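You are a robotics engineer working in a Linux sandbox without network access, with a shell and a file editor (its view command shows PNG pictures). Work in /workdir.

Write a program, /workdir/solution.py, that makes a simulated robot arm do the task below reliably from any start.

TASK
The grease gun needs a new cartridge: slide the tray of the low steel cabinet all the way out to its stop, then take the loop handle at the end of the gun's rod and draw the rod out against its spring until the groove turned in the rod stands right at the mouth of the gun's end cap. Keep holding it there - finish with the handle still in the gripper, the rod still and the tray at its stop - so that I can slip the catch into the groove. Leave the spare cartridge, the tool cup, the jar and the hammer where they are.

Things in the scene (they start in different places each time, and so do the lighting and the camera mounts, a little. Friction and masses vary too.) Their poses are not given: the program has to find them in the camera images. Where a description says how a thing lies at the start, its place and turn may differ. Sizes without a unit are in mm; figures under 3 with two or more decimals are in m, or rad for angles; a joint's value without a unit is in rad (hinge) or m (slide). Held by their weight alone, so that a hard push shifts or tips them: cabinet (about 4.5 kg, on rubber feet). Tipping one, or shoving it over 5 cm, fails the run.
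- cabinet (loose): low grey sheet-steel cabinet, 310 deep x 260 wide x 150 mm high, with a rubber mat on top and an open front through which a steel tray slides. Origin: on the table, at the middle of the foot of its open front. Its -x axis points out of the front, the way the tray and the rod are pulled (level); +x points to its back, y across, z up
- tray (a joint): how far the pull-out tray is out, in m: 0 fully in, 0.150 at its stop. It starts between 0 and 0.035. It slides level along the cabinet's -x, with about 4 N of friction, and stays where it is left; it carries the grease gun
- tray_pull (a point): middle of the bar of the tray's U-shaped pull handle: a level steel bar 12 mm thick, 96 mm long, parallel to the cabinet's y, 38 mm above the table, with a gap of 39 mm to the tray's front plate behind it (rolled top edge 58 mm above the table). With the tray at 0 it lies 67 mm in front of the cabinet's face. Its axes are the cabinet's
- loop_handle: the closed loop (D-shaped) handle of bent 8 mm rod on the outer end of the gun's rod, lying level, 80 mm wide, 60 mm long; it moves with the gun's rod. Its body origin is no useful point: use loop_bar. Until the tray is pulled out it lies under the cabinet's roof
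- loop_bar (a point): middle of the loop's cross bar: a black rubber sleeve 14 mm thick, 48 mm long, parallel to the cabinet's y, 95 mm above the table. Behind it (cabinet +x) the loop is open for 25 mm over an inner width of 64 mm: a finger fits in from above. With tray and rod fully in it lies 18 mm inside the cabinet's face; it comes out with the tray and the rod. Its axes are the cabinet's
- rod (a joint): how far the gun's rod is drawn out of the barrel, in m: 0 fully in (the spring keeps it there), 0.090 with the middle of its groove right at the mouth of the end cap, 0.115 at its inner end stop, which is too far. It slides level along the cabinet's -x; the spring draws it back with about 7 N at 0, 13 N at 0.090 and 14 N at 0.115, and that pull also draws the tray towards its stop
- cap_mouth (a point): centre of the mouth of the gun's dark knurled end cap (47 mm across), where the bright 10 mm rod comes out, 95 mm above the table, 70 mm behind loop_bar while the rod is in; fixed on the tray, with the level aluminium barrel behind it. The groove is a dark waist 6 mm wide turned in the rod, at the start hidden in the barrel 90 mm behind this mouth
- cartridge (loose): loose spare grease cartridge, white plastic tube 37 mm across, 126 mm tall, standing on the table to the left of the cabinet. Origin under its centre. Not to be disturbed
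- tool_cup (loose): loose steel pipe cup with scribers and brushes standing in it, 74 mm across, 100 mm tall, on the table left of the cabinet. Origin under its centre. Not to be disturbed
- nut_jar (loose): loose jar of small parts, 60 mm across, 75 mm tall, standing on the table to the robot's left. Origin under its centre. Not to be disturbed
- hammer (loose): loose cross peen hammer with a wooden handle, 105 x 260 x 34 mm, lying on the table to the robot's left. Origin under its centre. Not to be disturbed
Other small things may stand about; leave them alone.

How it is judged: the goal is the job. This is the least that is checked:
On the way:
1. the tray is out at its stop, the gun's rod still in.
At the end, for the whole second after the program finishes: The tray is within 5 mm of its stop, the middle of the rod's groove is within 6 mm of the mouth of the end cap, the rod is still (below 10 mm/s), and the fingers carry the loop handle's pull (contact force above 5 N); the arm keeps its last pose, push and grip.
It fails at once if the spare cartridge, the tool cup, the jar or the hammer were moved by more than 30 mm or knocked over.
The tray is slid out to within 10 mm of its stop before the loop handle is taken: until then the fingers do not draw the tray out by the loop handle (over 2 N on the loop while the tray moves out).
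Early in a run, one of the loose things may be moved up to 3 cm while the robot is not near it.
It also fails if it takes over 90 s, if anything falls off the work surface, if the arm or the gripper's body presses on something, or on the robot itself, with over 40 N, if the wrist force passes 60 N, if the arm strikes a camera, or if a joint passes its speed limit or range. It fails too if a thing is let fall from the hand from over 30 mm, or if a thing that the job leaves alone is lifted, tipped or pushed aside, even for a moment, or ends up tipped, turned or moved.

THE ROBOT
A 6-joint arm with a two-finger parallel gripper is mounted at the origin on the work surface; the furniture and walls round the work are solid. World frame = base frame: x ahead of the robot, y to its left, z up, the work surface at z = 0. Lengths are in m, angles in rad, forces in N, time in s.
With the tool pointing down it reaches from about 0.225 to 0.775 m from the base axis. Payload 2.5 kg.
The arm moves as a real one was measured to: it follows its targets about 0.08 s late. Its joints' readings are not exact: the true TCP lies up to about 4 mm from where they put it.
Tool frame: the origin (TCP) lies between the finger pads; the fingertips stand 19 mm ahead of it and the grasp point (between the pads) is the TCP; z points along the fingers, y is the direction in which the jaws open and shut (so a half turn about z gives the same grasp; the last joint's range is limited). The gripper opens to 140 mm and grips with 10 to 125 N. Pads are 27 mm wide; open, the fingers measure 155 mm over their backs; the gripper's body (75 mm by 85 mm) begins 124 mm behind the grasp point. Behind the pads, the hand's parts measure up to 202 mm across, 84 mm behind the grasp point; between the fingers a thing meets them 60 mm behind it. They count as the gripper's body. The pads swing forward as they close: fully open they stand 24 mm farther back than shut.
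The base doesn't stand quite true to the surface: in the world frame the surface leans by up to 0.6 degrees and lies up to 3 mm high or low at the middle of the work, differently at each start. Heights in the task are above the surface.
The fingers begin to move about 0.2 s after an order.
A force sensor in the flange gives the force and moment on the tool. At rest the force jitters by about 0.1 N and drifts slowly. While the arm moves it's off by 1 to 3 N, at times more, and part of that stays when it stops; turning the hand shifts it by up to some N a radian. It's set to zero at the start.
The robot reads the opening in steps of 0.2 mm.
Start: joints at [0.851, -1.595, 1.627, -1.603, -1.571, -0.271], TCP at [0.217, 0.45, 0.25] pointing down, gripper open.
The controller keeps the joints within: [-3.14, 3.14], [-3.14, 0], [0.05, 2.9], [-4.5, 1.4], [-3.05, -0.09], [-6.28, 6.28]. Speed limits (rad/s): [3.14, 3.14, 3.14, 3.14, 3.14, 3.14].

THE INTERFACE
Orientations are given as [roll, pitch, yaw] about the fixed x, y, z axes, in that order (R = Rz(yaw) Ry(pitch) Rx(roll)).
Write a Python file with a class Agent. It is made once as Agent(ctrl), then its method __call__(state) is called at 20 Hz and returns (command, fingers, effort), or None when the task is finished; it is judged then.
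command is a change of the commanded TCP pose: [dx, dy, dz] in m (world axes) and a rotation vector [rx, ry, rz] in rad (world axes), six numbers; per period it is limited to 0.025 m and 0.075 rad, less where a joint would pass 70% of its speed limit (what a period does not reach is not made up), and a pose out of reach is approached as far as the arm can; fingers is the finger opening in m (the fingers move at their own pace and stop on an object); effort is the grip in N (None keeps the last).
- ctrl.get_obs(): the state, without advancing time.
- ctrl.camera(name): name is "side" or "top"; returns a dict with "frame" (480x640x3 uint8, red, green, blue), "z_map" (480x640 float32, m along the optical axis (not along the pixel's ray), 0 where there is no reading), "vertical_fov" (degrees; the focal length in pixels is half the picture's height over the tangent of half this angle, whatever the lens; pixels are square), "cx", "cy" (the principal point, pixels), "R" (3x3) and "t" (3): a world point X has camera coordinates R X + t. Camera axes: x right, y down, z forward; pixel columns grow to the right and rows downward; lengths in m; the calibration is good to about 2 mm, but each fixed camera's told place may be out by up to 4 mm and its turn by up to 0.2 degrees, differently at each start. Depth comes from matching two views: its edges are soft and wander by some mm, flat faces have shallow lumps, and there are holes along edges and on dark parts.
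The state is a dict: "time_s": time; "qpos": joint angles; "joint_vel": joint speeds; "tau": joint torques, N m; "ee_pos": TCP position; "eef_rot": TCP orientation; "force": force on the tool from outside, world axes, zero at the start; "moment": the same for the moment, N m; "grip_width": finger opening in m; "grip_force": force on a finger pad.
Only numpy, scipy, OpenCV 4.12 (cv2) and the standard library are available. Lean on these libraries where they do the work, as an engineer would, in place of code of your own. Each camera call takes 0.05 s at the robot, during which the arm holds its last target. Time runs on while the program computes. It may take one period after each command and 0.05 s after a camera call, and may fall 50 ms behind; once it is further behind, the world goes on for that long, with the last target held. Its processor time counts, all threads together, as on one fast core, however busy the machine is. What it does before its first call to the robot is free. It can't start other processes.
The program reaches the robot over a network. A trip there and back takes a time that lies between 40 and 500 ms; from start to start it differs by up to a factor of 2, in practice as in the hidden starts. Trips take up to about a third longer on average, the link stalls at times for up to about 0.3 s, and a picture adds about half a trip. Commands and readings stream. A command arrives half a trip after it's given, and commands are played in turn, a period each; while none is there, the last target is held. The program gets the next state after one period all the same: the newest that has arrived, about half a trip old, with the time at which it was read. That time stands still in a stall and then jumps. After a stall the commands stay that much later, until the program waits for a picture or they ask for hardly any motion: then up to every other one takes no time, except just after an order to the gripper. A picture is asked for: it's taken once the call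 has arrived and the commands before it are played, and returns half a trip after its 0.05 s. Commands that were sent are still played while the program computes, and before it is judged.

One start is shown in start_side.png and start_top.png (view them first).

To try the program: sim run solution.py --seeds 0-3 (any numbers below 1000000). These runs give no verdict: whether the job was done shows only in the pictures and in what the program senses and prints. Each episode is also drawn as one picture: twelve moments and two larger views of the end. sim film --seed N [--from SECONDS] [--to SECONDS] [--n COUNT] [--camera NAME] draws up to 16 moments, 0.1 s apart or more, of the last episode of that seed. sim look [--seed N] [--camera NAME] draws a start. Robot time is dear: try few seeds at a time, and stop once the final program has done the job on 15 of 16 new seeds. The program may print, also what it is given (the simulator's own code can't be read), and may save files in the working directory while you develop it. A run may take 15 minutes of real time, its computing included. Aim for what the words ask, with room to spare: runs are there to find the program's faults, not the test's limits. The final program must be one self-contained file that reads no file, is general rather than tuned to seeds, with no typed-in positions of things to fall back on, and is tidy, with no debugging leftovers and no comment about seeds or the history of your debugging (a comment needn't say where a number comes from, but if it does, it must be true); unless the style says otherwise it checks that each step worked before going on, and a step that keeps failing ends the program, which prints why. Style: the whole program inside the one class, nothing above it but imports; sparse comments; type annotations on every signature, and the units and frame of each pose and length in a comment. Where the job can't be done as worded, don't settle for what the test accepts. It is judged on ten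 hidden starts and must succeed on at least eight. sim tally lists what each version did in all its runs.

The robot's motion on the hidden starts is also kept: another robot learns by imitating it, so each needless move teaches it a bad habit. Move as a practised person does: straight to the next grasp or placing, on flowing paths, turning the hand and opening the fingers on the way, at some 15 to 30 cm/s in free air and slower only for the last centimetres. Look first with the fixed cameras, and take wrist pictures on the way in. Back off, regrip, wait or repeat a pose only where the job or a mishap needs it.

View /workdir/start_side.png

View /workdir/start_top.png

```bash
cd /workdir; ls -la; sim --help; sim run --help; sim look --help; sim film --help; python3 -V; nproc
```

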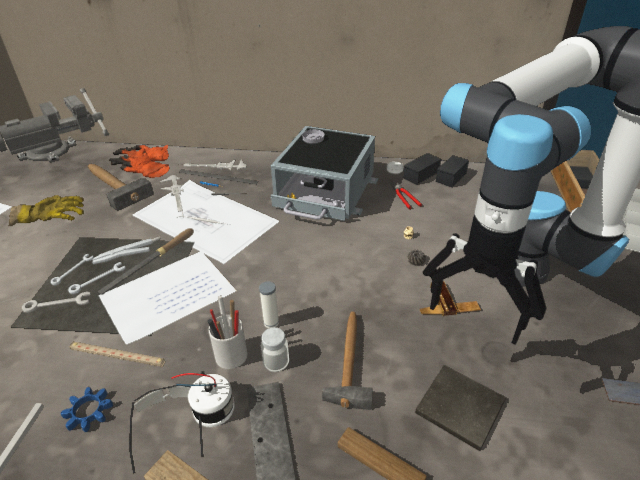

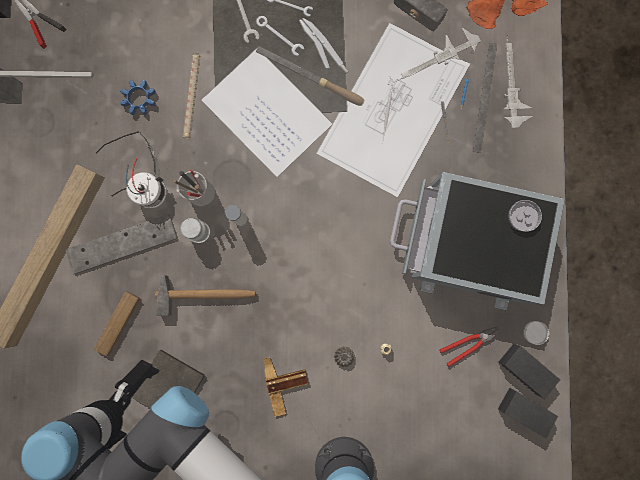

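```text
total 948
drwxr-xr-x  3 agent agent   4096 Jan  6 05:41 .
drwxr-xr-x 23 root  root    4096 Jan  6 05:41 ..
drwxr-xr-x  2 agent agent   4096 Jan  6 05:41 pics
-rw-r--r--  1 agent agent 496309 Jan  1  1970 start_side.png
-rw-r--r--  1 agent agent 457008 Jan  1  1970 start_top.png
usage: sim [-h] {run,look,film,tally} ...

positional arguments:
  {run,look,film,tally}

options:
  -h, --help            show this help message and exit
usage: sim run [-h] [--seeds SEEDS] [--film] program

positional arguments:
  program

options:
  -h, --help     show this help message and exit
  --seeds SEEDS
  --film
usage: sim look [-h] [--seed SEED] [--camera CAMERA]

options:
  -h, --help       show this help message and exit
  --seed SEED
  --camera CAMERA
usage: sim film [-h] [--seed SEED] [--from START] [--to STOP] [--n N]
                [--camera CAMERA]

options:
  -h, --help       show this help message and exit
  --seed SEED
  --from START
  --to STOP
  --n N
  --camera CAMERA
Python 3.13.15
4
```

```bash
cd /workdir; mkdir -p data; cat > probe.py <<'E'
import numpy as np, pickle, time, os
class Agent:
    def __init__(s, ctrl):
        s.c=ctrl
        o=ctrl.get_obs(); print(o)
        d={n:ctrl.camera(n) for n in ("top","side")}
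        d['obs']=o
        print(ctrl.get_obs()['time_s'])
        n=len(os.listdir('/workdir/data'))
        pickle.dump(d,open(f'/workdir/data/s{n}_{os.getpid()}.pkl','wb'))
        for n in ("top","side"): print({k:v for k,v in d[n].items() if k not in('frame','z_map')})
    def __call__(s,st): return None
E
sim run probe.py --seeds 0-5; ls data pics; sim tally
```

```text
seed 0: ran (2.07 s)
  peaks (forces smoothed over 0.04 s; joint_speed as a share of its limit): {'wrist_N': 0.02, 'joint_speed': 0.0}
  printed:
    {'time_s': 0.0, 'qpos': array([ 0.850692, -1.5945  ,  1.6272  , -1.6035  , -1.5708  , -0.271308]), 'joint_vel': array([ 0.00130966, -0.00072334, -0.0021677 , -0.00086367, -0.00191487,
            0.00042314]), 'tau': array([ 1.83178453e-02, -2.27481643e+01, -2.36943895e+01, -2.69212453e+00,
           -4.91705564e-03,  2.12356015e-02]), 'ee_pos': array([0.21694373, 0.45049287, 0.25019886]), 'eef_rot': array([ 3.14158813e+00, -2.55445470e-06,  1.12200000e+00]), 'force': array([0., 0., 0.]), 'moment': array([-4.76335004e-05, -6.70218568e-04,  4.05422182e-04]), 'grip_force': 0.0, 'grip_width': 0.14007}
    0.65
    {'vertical_fov': 49.31966187078373, 'cx': 324.28808762704665, 'cy': 244.50120782307002, 'R': array([[ 0.00409518, -0.99998484, -0.00368181],
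           [-0.99608397, -0.00375398, -0.08833256],
           [ 0.0883174 ,  0.00402913, -0.99608424]]), 't': array([0.06687673, 0.58200586, 1.34955349])}
    {'vertical_fov': 52.97045199842982, 'cx': 320.326316193266, 'cy': 231.7390190418572, 'R': array([[-0.98561672, -0.16853394, -0.01248993],
           [-0.09356634,  0.60574913, -0.79013501],
           [ 0.14073033, -0.77760163, -0.61280557]]), 't': array([0.55756107, 0.09797533, 1.33596703])}
seed 1: ran (2.38 s)
  peaks (forces smoothed over 0.04 s; joint_speed as a share of its limit): {'wrist_N': 0.02, 'joint_speed': 0.0}
  printed:
    {'time_s': 0.0, 'qpos': array([ 0.850704, -1.5945  ,  1.6272  , -1.6035  , -1.5708  , -0.271296]), 'joint_vel': array([-0.00041834,  0.0003985 , -0.00186238,  0.00016579,  0.00254955,
            0.00189664]), 'tau': array([ -0.17994657, -22.38824102, -23.69308557,  -2.70321388,
             0.04984877,   0.04934987]), 'ee_pos': array([0.21693833, 0.45049547, 0.25019886]), 'eef_rot': array([ 3.14158813e+00, -2.55450898e-06,  1.12200000e+00]), 'force': array([0., 0., 0.]), 'moment': array([0.00776821, 0.00517851, 0.00292715]), 'grip_force': 0.0, 'grip_width': 0.14007}
    0.85
    {'vertical_fov': 49.31966187078373, 'cx': 324.28808762704665, 'cy': 244.50120782307002, 'R': array([[-0.01929726, -0.99978653,  0.00738318],
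           [-0.99827254,  0.01885711, -0.05564488],
           [ 0.05549378, -0.00844422, -0.99842333]]), 't': array([0.05956876, 0.549222  , 1.36296859])}
    {'vertical_fov': 52.97045199842982, 'cx': 320.326316193266, 'cy': 231.7390190418572, 'R': array([[-0.98837605, -0.15202067,  0.00158248],
           [-0.09575664,  0.6144181 , -0.78314818],
           [ 0.11808241, -0.77419643, -0.62183312]]), 't': array([0.55443948, 0.09097211, 1.36372592])}
seed 2: ran (2.26 s)
  peaks (forces smoothed over 0.04 s; joint_speed as a share of its limit): {'wrist_N': 0.02, 'joint_speed': 0.0}
  printed:
    {'time_s': 0.0, 'qpos': array([ 0.850704, -1.5945  ,  1.6272  , -1.6035  , -1.5708  , -0.271296]), 'joint_vel': array([-0.00053813, -0.00087018,  0.00177474,  0.0007962 ,  0.00157166,
           -0.00163577]), 'tau': array([ 6.87548356e-02, -2.29637516e+01, -2.36910724e+01, -2.68890672e+00,
            9.33180700e-04, -3.81406530e-02]), 'ee_pos': array([0.21693833, 0.45049547, 0.25019886]), 'eef_rot': array([ 3.14158813e+00, -2.55450898e-06,  1.12200000e+00]), 'force': array([0., 0., 0.]), 'moment': array([-0.00011925,  0.00112855,  0.00085103]), 'grip_force': 0.0, 'grip_width': 0.14007}
    0.825
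    {'vertical_fov': 49.31966187078373, 'cx': 324.28808762704665, 'cy': 244.50120782307002, 'R': array([[-0.02904009, -0.99950861, -0.01179866],
           [-0.9958439 ,  0.02994893, -0.08601161],
           [ 0.08632271,  0.00925184, -0.99622427]]), 't': array([0.07313946, 0.56294383, 1.37194633])}
    {'vertical_fov': 52.97045199842982, 'cx': 320.326316193266, 'cy': 231.7390190418572, 'R': array([[-0.98564091, -0.16739418, -0.02216255],
           [-0.08821399,  0.62238527, -0.77772416],
           [ 0.14398014, -0.7646017 , -0.62821489]]), 't': array([0.58501317, 0.08225418, 1.3396649 ])}
seed 3: ran (2.33 s)
  peaks (forces smoothed over 0.04 s; joint_speed as a share of its limit): {'wrist_N': 0.02, 'joint_speed': 0.0}
  printed:
    {'time_s': 0.0, 'qpos': array([ 0.850704, -1.5945  ,  1.6272  , -1.6035  , -1.570788, -0.271296]), 'joint_vel': array([-1.08724776e-03,  1.09096242e-03,  6.71391862e-04,  6.38921376e-04,
            4.30304874e-05, -1.18605469e-03]), 'tau': array([ 2.63252254e-01, -2.31429426e+01, -2.36959027e+01, -2.62486830e+00,
            4.27607212e-02, -7.59498056e-03]), 'ee_pos': array([0.2169354 , 0.45049804, 0.25019886]), 'eef_rot': array([-3.14158562e+00, -5.77027209e-06,  1.12200000e+00]), 'force': array([0., 0., 0.]), 'moment': array([-0.00611548,  0.00095785,  0.00466199]), 'grip_force': 0.0, 'grip_width': 0.14007}
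    0.8583
    {'vertical_fov': 49.31966187078373, 'cx': 324.28808762704665, 'cy': 244.50120782307002, 'R': array([[-0.01251393, -0.99989316, -0.00755496],
           [-0.99660092,  0.01308727, -0.08133473],
           [ 0.08142492,  0.00651146, -0.99665821]]), 't': array([0.06501479, 0.56069001, 1.36722977])}
    {'vertical_fov': 52.97045199842982, 'cx': 320.326316193266, 'cy': 231.7390190418572, 'R': array([[-0.97747556, -0.2107281 ,  0.01162709],
           [-0.1412329 ,  0.61219128, -0.77799428],
           [ 0.15682726, -0.76211253, -0.62816376]]), 't': array([0.56828633, 0.10095499, 1.32983246])}
seed 4: ran (2.55 s)
  peaks (forces smoothed over 0.04 s; joint_speed as a share of its limit): {'wrist_N': 0.03, 'joint_speed': 0.0}
  printed:
    {'time_s': 0.0, 'qpos': array([ 0.850704, -1.5945  ,  1.6272  , -1.6035  , -1.5708  , -0.271296]), 'joint_vel': array([-0.00029019,  0.00055424, -0.00075008, -0.00040592, -0.00147133,
            0.00042034]), 'tau': array([ -0.13062336, -22.50628201, -23.73286681,  -2.6899313 ,
            -0.0463655 ,  -0.02897979]), 'ee_pos': array([0.21693833, 0.45049547, 0.25019886]), 'eef_rot': array([ 3.14158813e+00, -2.55450898e-06,  1.12200000e+00]), 'force': array([0., 0., 0.]), 'moment': array([ 0.00108484, -0.00202901,  0.00949477]), 'grip_force': 0.0, 'grip_width': 0.14007}
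    1.0917
    {'vertical_fov': 49.31966187078373, 'cx': 324.28808762704665, 'cy': 244.50120782307002, 'R': array([[-0.03152066, -0.99947125,  0.00797898],
           [-0.99591304,  0.03073044, -0.08492856],
           [ 0.08463846, -0.01062337, -0.9963551 ]]), 't': array([0.0646461 , 0.58657078, 1.34689218])}
    {'vertical_fov': 52.97045199842982, 'cx': 320.326316193266, 'cy': 231.7390190418572, 'R': array([[-0.97874134, -0.20327323,  0.02730156],
           [-0.14521633,  0.59281065, -0.79214124],
           [ 0.14483646, -0.77926602, -0.60972688]]), 't': array([0.57033424, 0.14010016, 1.35304364])}
seed 5: ran (2.3 s)
  peaks (forces smoothed over 0.04 s; joint_speed as a share of its limit): {'wrist_N': 0.04, 'joint_speed': 0.0}
  printed:
    {'time_s': 0.0, 'qpos': array([ 0.850704, -1.5945  ,  1.6272  , -1.6035  , -1.5708  , -0.271308]), 'joint_vel': array([ 0.00051537,  0.00246791, -0.00148999, -0.00196338,  0.00031841,
           -0.00023332]), 'tau': array([ 7.45359521e-03, -2.30997703e+01, -2.37560047e+01, -2.64389397e+00,
           -6.54957795e-02,  2.46906410e-02]), 'ee_pos': array([0.21693833, 0.45049547, 0.25019886]), 'eef_rot': array([ 3.14158813e+00, -2.55445470e-06,  1.12201200e+00]), 'force': array([0., 0., 0.]), 'moment': array([-0.00913768, -0.00321382, -0.00077957]), 'grip_force': 0.0, 'grip_width': 0.14007}
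    0.8833
    {'vertical_fov': 49.31966187078373, 'cx': 324.28808762704665, 'cy': 244.50120782307002, 'R': array([[-0.01849087, -0.99980782, -0.00651228],
           [-0.99522605,  0.01902963, -0.09572342],
           [ 0.09582895,  0.00471118, -0.99538667]]), 't': array([0.06413253, 0.57069831, 1.36756524])}
    {'vertical_fov': 52.97045199842982, 'cx': 320.326316193266, 'cy': 231.7390190418572, 'R': array([[-0.98942347, -0.14394059, -0.01795298],
           [-0.07778033,  0.63092813, -0.77193258],
           [ 0.12243947, -0.76237182, -0.63545085]]), 't': array([0.56582644, 0.06131283, 1.34203984])}
6 run
data:
s0_873.pkl
s1_878.pkl
s2_879.pkl
s3_877.pkl
s4_917.pkl
s5_915.pkl

pics:
version 1, probe.py: 6 runs, on seeds 0-5; peak wrist force 0 N, highest fall 0 mm, largest shift of a thing to be left alone 0 mm
The program as it stands hasn't run.
```

```bash
cd /workdir; cat > v.py <<'E'
import pickle,glob,numpy as np,cv2
def cloud(c):
    z=c['z_map'];f=240/np.tan(np.radians(c['vertical_fov'])/2)
    v,u=np.mgrid[:480,:640]
    P=np.stack([(u-c['cx'])/f*z,(v-c['cy'])/f*z,z],-1)
    return (P-c['t'])@c['R']
if __name__=='__main__':
  T=[];S=[];H=[]
  for p in sorted(glob.glob('data/s*.pkl')):
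    d=pickle.load(open(p,'rb'))
    T.append(d['top']['frame'][...,::-1]);S.append(d['side']['frame'][...,::-1])
    h=cv2.applyColorMap(np.clip(cloud(d['top'])[...,2]/.2*255,0,255).astype('u1'),cv2.COLORMAP_TURBO);h[d['top']['z_map']==0]=0
    H.append(h)
    print(-d['top']['R'].T@d['top']['t'],-d['side']['R'].T@d['side']['t'])
  for n,A in(('T',T),('S',S),('H',H)):
    cv2.imwrite(n+'.png',np.vstack([np.hstack(A[:3]),np.hstack(A[3:6])]))
E
python3 v.py
```

View /workdir/T.png

View /workdir/S.png

View /workdir/H.png

```text
[0.46026378 0.06362303 1.39592525] [0.37069762 1.07346964 0.90306568]
[0.44827119 0.04876728 1.40875553] [0.36119019 1.07143211 0.90728745]
[0.44429803 0.04355093 1.41604888] [0.39098374 1.07104407 0.91853389]
[0.47378648 0.06070852 1.39094122] [0.39567384 1.0841831  0.9183772 ]
[0.43810735 0.04681717 1.41630305] [0.40029224 1.06589477 0.91028799]
[0.47221231 0.06089488 1.39128369] [0.38258449 1.08726174 0.92039518]
```

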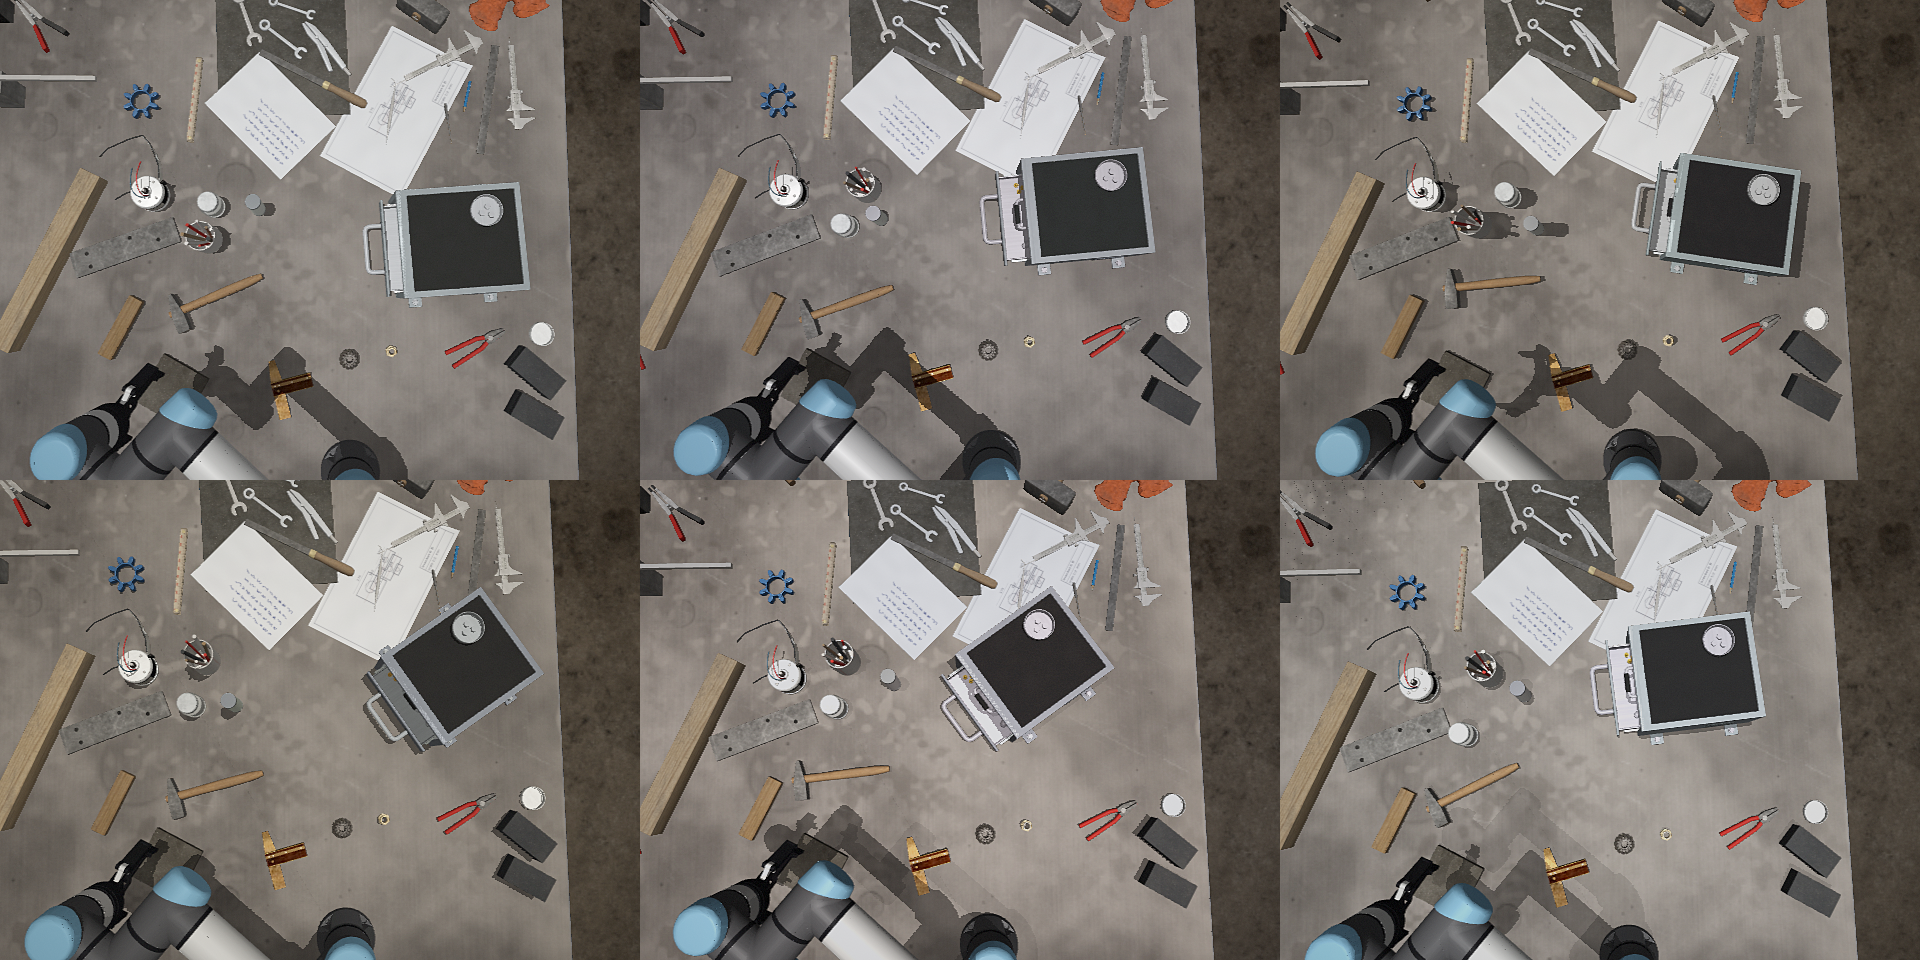

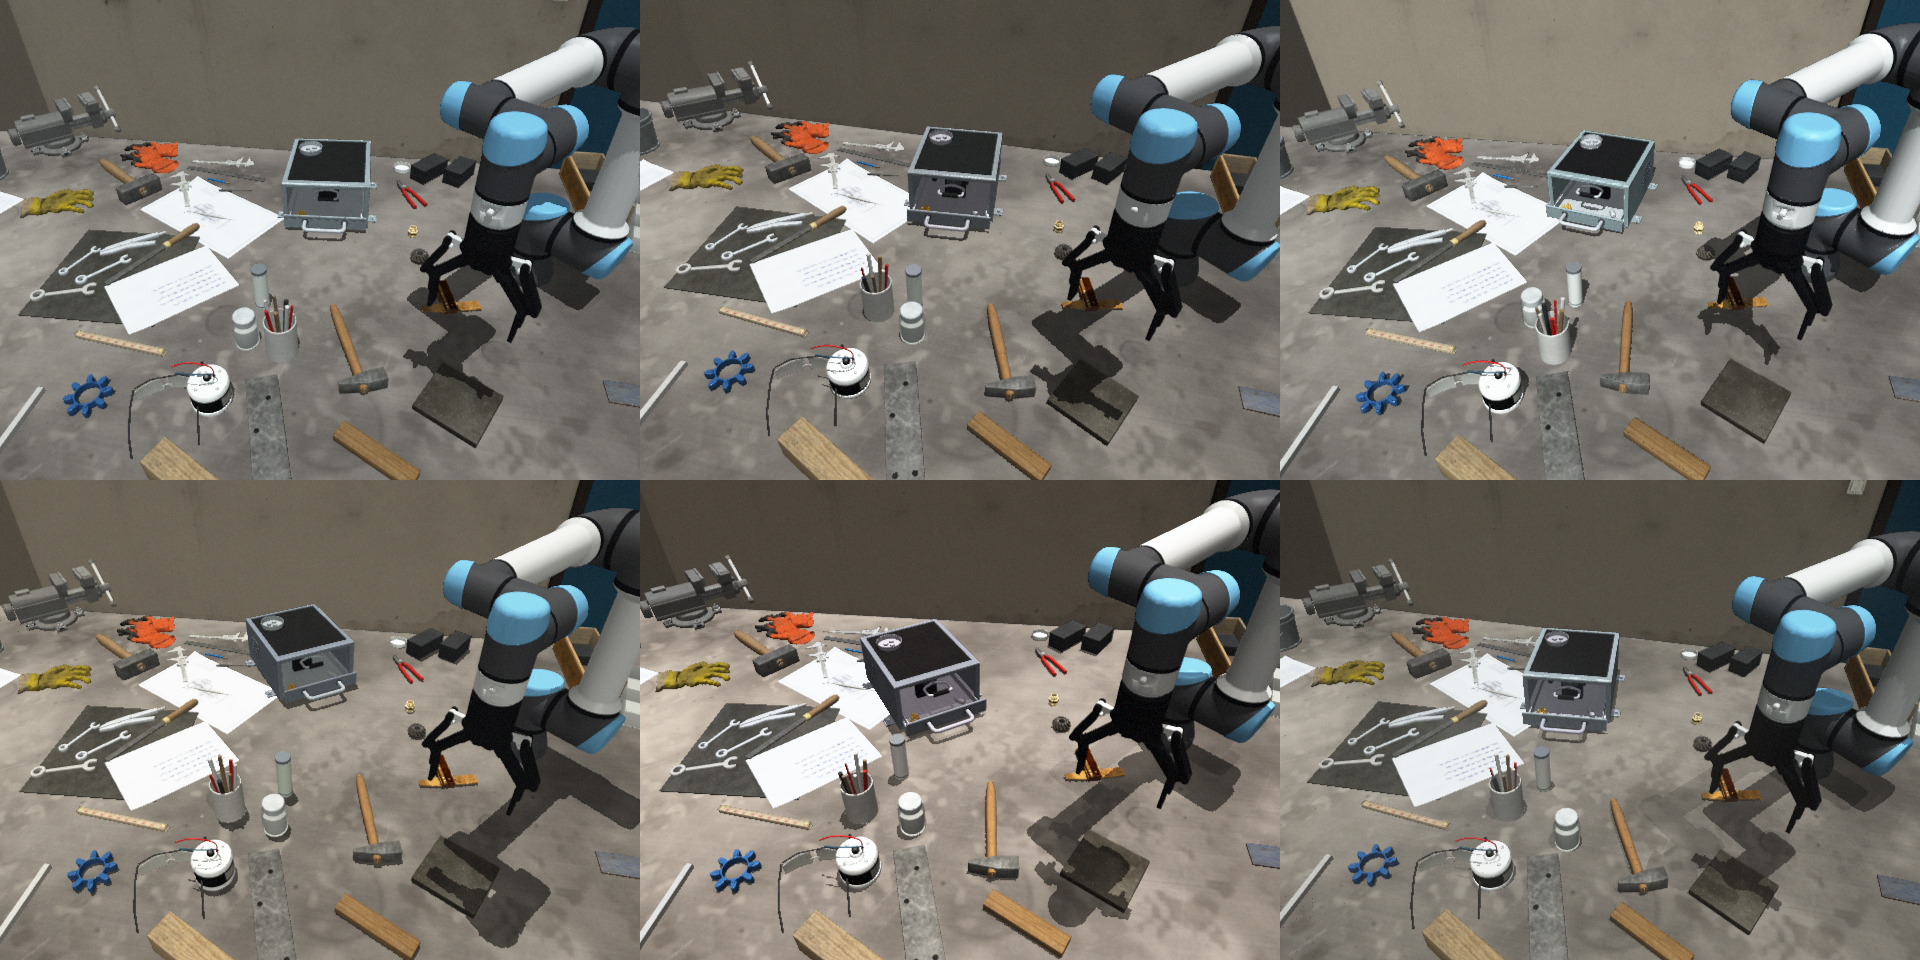

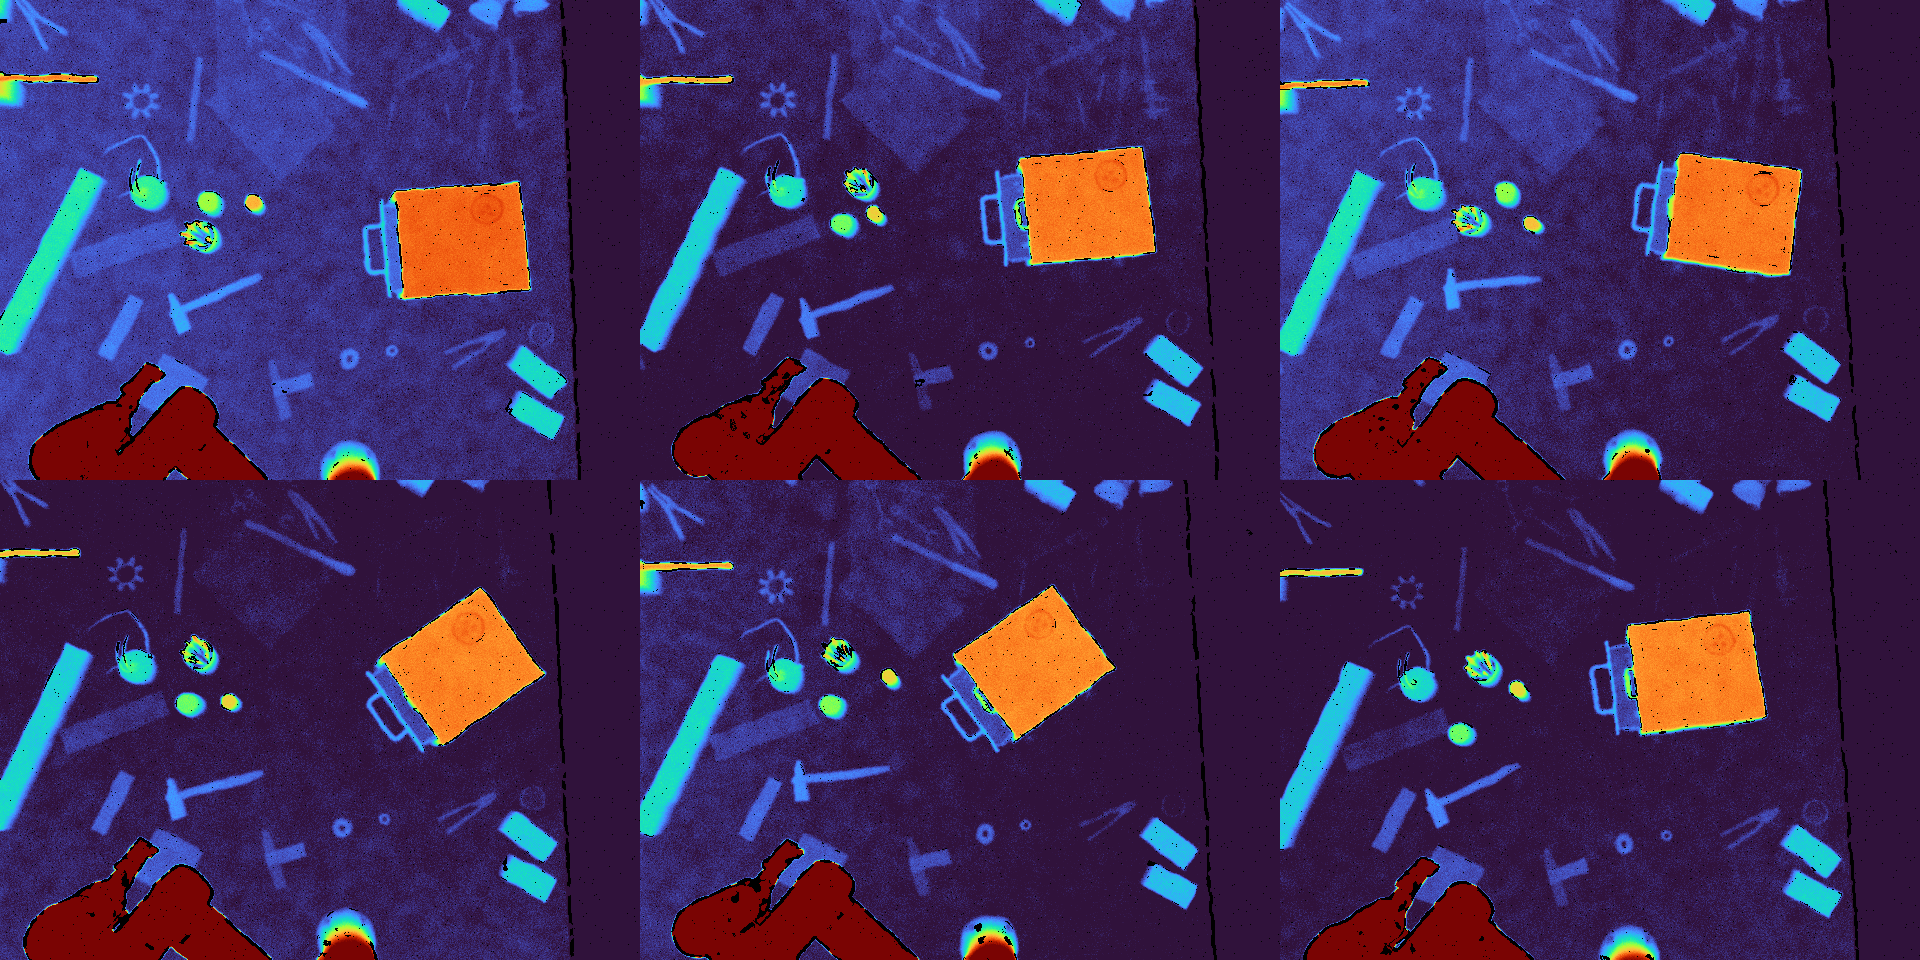

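```bash
cd /workdir; cat > v2.py <<'E'
from v import *
from scipy import ndimage as ni
rows=[]
for p in sorted(glob.glob('data/s*.pkl')):
    d=pickle.load(open(p,'rb')); c=d['top']; P=cloud(c); ok=c['z_map']>0
    m=ok&(abs(P[...,2])<.012)&(P[...,0]>.15)&(P[...,0]<.8)&(abs(P[...,1])<.5)
    Q=P[m]
    for tol in(.01,.005,.003,.003):
        A=np.c_[Q[:,:2],np.ones(len(Q))];k=np.linalg.lstsq(A,Q[:,2],rcond=None)[0];Q=Q[abs(A@k-Q[:,2])<tol]
    h=P[...,2]-P[...,:2]@k[:2]-k[2]
    m=ok&(abs(h-.152)<.015)
    l,n=ni.label(ni.binary_opening(ni.binary_closing(m,iterations=1),iterations=2));i=np.argmax(np.bincount(l.ravel())[1:])+1
    m&=l==i
    r=cv2.minAreaRect(P[m][:,:2].astype('f4'))
    print(np.round(k,4),np.round(r[0],4),np.round(r[1],4),round(r[2],2),np.median(h[m]))
    a=np.radians(r[2])+(np.pi/2 if r[1][0]<r[1][1] else 0);x=np.array([np.cos(a),np.sin(a)])
    if x[1]>0:x=-x
    y=np.array([-x[1],x[0]]);o=np.array(r[0])-.155*x
    print('  origin',o,np.degrees(np.arctan2(x[1],x[0])))
    ims=[]
    gx,gy=np.meshgrid(np.arange(-.15,.35,.001),np.arange(.16,-.16,-.001))
    for zz,cam in((.15,'top'),(.038,'top'),(.038,'side')):
        c=d[cam];f=240/np.tan(np.radians(c['vertical_fov'])/2)
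        W=o+gx[...,None]*x+gy[...,None]*y;W=np.dstack([W,W@k[:2]+k[2]+zz]);C=W@c['R'].T+c['t']
        u=(C[...,0]/C[...,2]*f+c['cx']).astype('f4');v=(C[...,1]/C[...,2]*f+c['cy']).astype('f4')
        im=cv2.remap(c['frame'][...,::-1].copy(),u,v,cv2.INTER_CUBIC)
        if zz==.15: cv2.rectangle(im,(150,30),(460,290),(0,0,255),1)
        else: im=im[:,:200].copy();im[160,::4]=(0,0,255);im[::4,83]=(0,0,255)
        ims.append(im)
        if cam=='top' and zz<.1:
            hh=cv2.remap(h.astype('f4'),u,v,cv2.INTER_NEAREST)[:,:200]
            ims.append(cv2.applyColorMap(np.clip(hh/.08*255,0,255).astype('u1'),cv2.COLORMAP_TURBO))
    rows.append(np.hstack(ims))
cv2.imwrite('Z.png',np.hstack([np.vstack(rows[:3]),np.vstack(rows[3:6])]))
E
python3 v2.py
```

View /workdir/Z.png

```text
[-0.0004  0.0043  0.008 ] [ 0.5836 -0.2613] [0.2583 0.3032] 4.26 0.1511940028990481
  origin [ 0.57209641 -0.10673454] -85.73884057998657
[ 0.008   0.0003 -0.0047] [ 0.6457 -0.2436] [0.2603 0.3049] 4.71 0.15154667918802198
  origin [ 0.63293942 -0.08909631] -85.28607034683228
[0.0029 0.0082 0.0016] [ 0.6206 -0.2628] [0.3009 0.262 ] 79.98 0.15138754943121427
  origin [ 0.64759055 -0.11020305] -100.01722717285156
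[-0.0089  0.0022  0.0047] [ 0.6809 -0.2858] [0.2605 0.3011] 33.73 0.15144342846184639
  origin [ 0.59486658 -0.15689848] -56.274032592773445
[-0.0017  0.0093 -0.0004] [ 0.717  -0.1236] [0.26   0.3029] 35.34 0.15123510893506936
  origin [0.62734042 0.00287518] -54.660041809082045
[-0.0081 -0.0021  0.0028] [ 0.7034 -0.1792] [0.2646 0.3009] 5.65 0.1516500820545691
  origin [ 0.68810908 -0.02496555] -84.35246515274049
```

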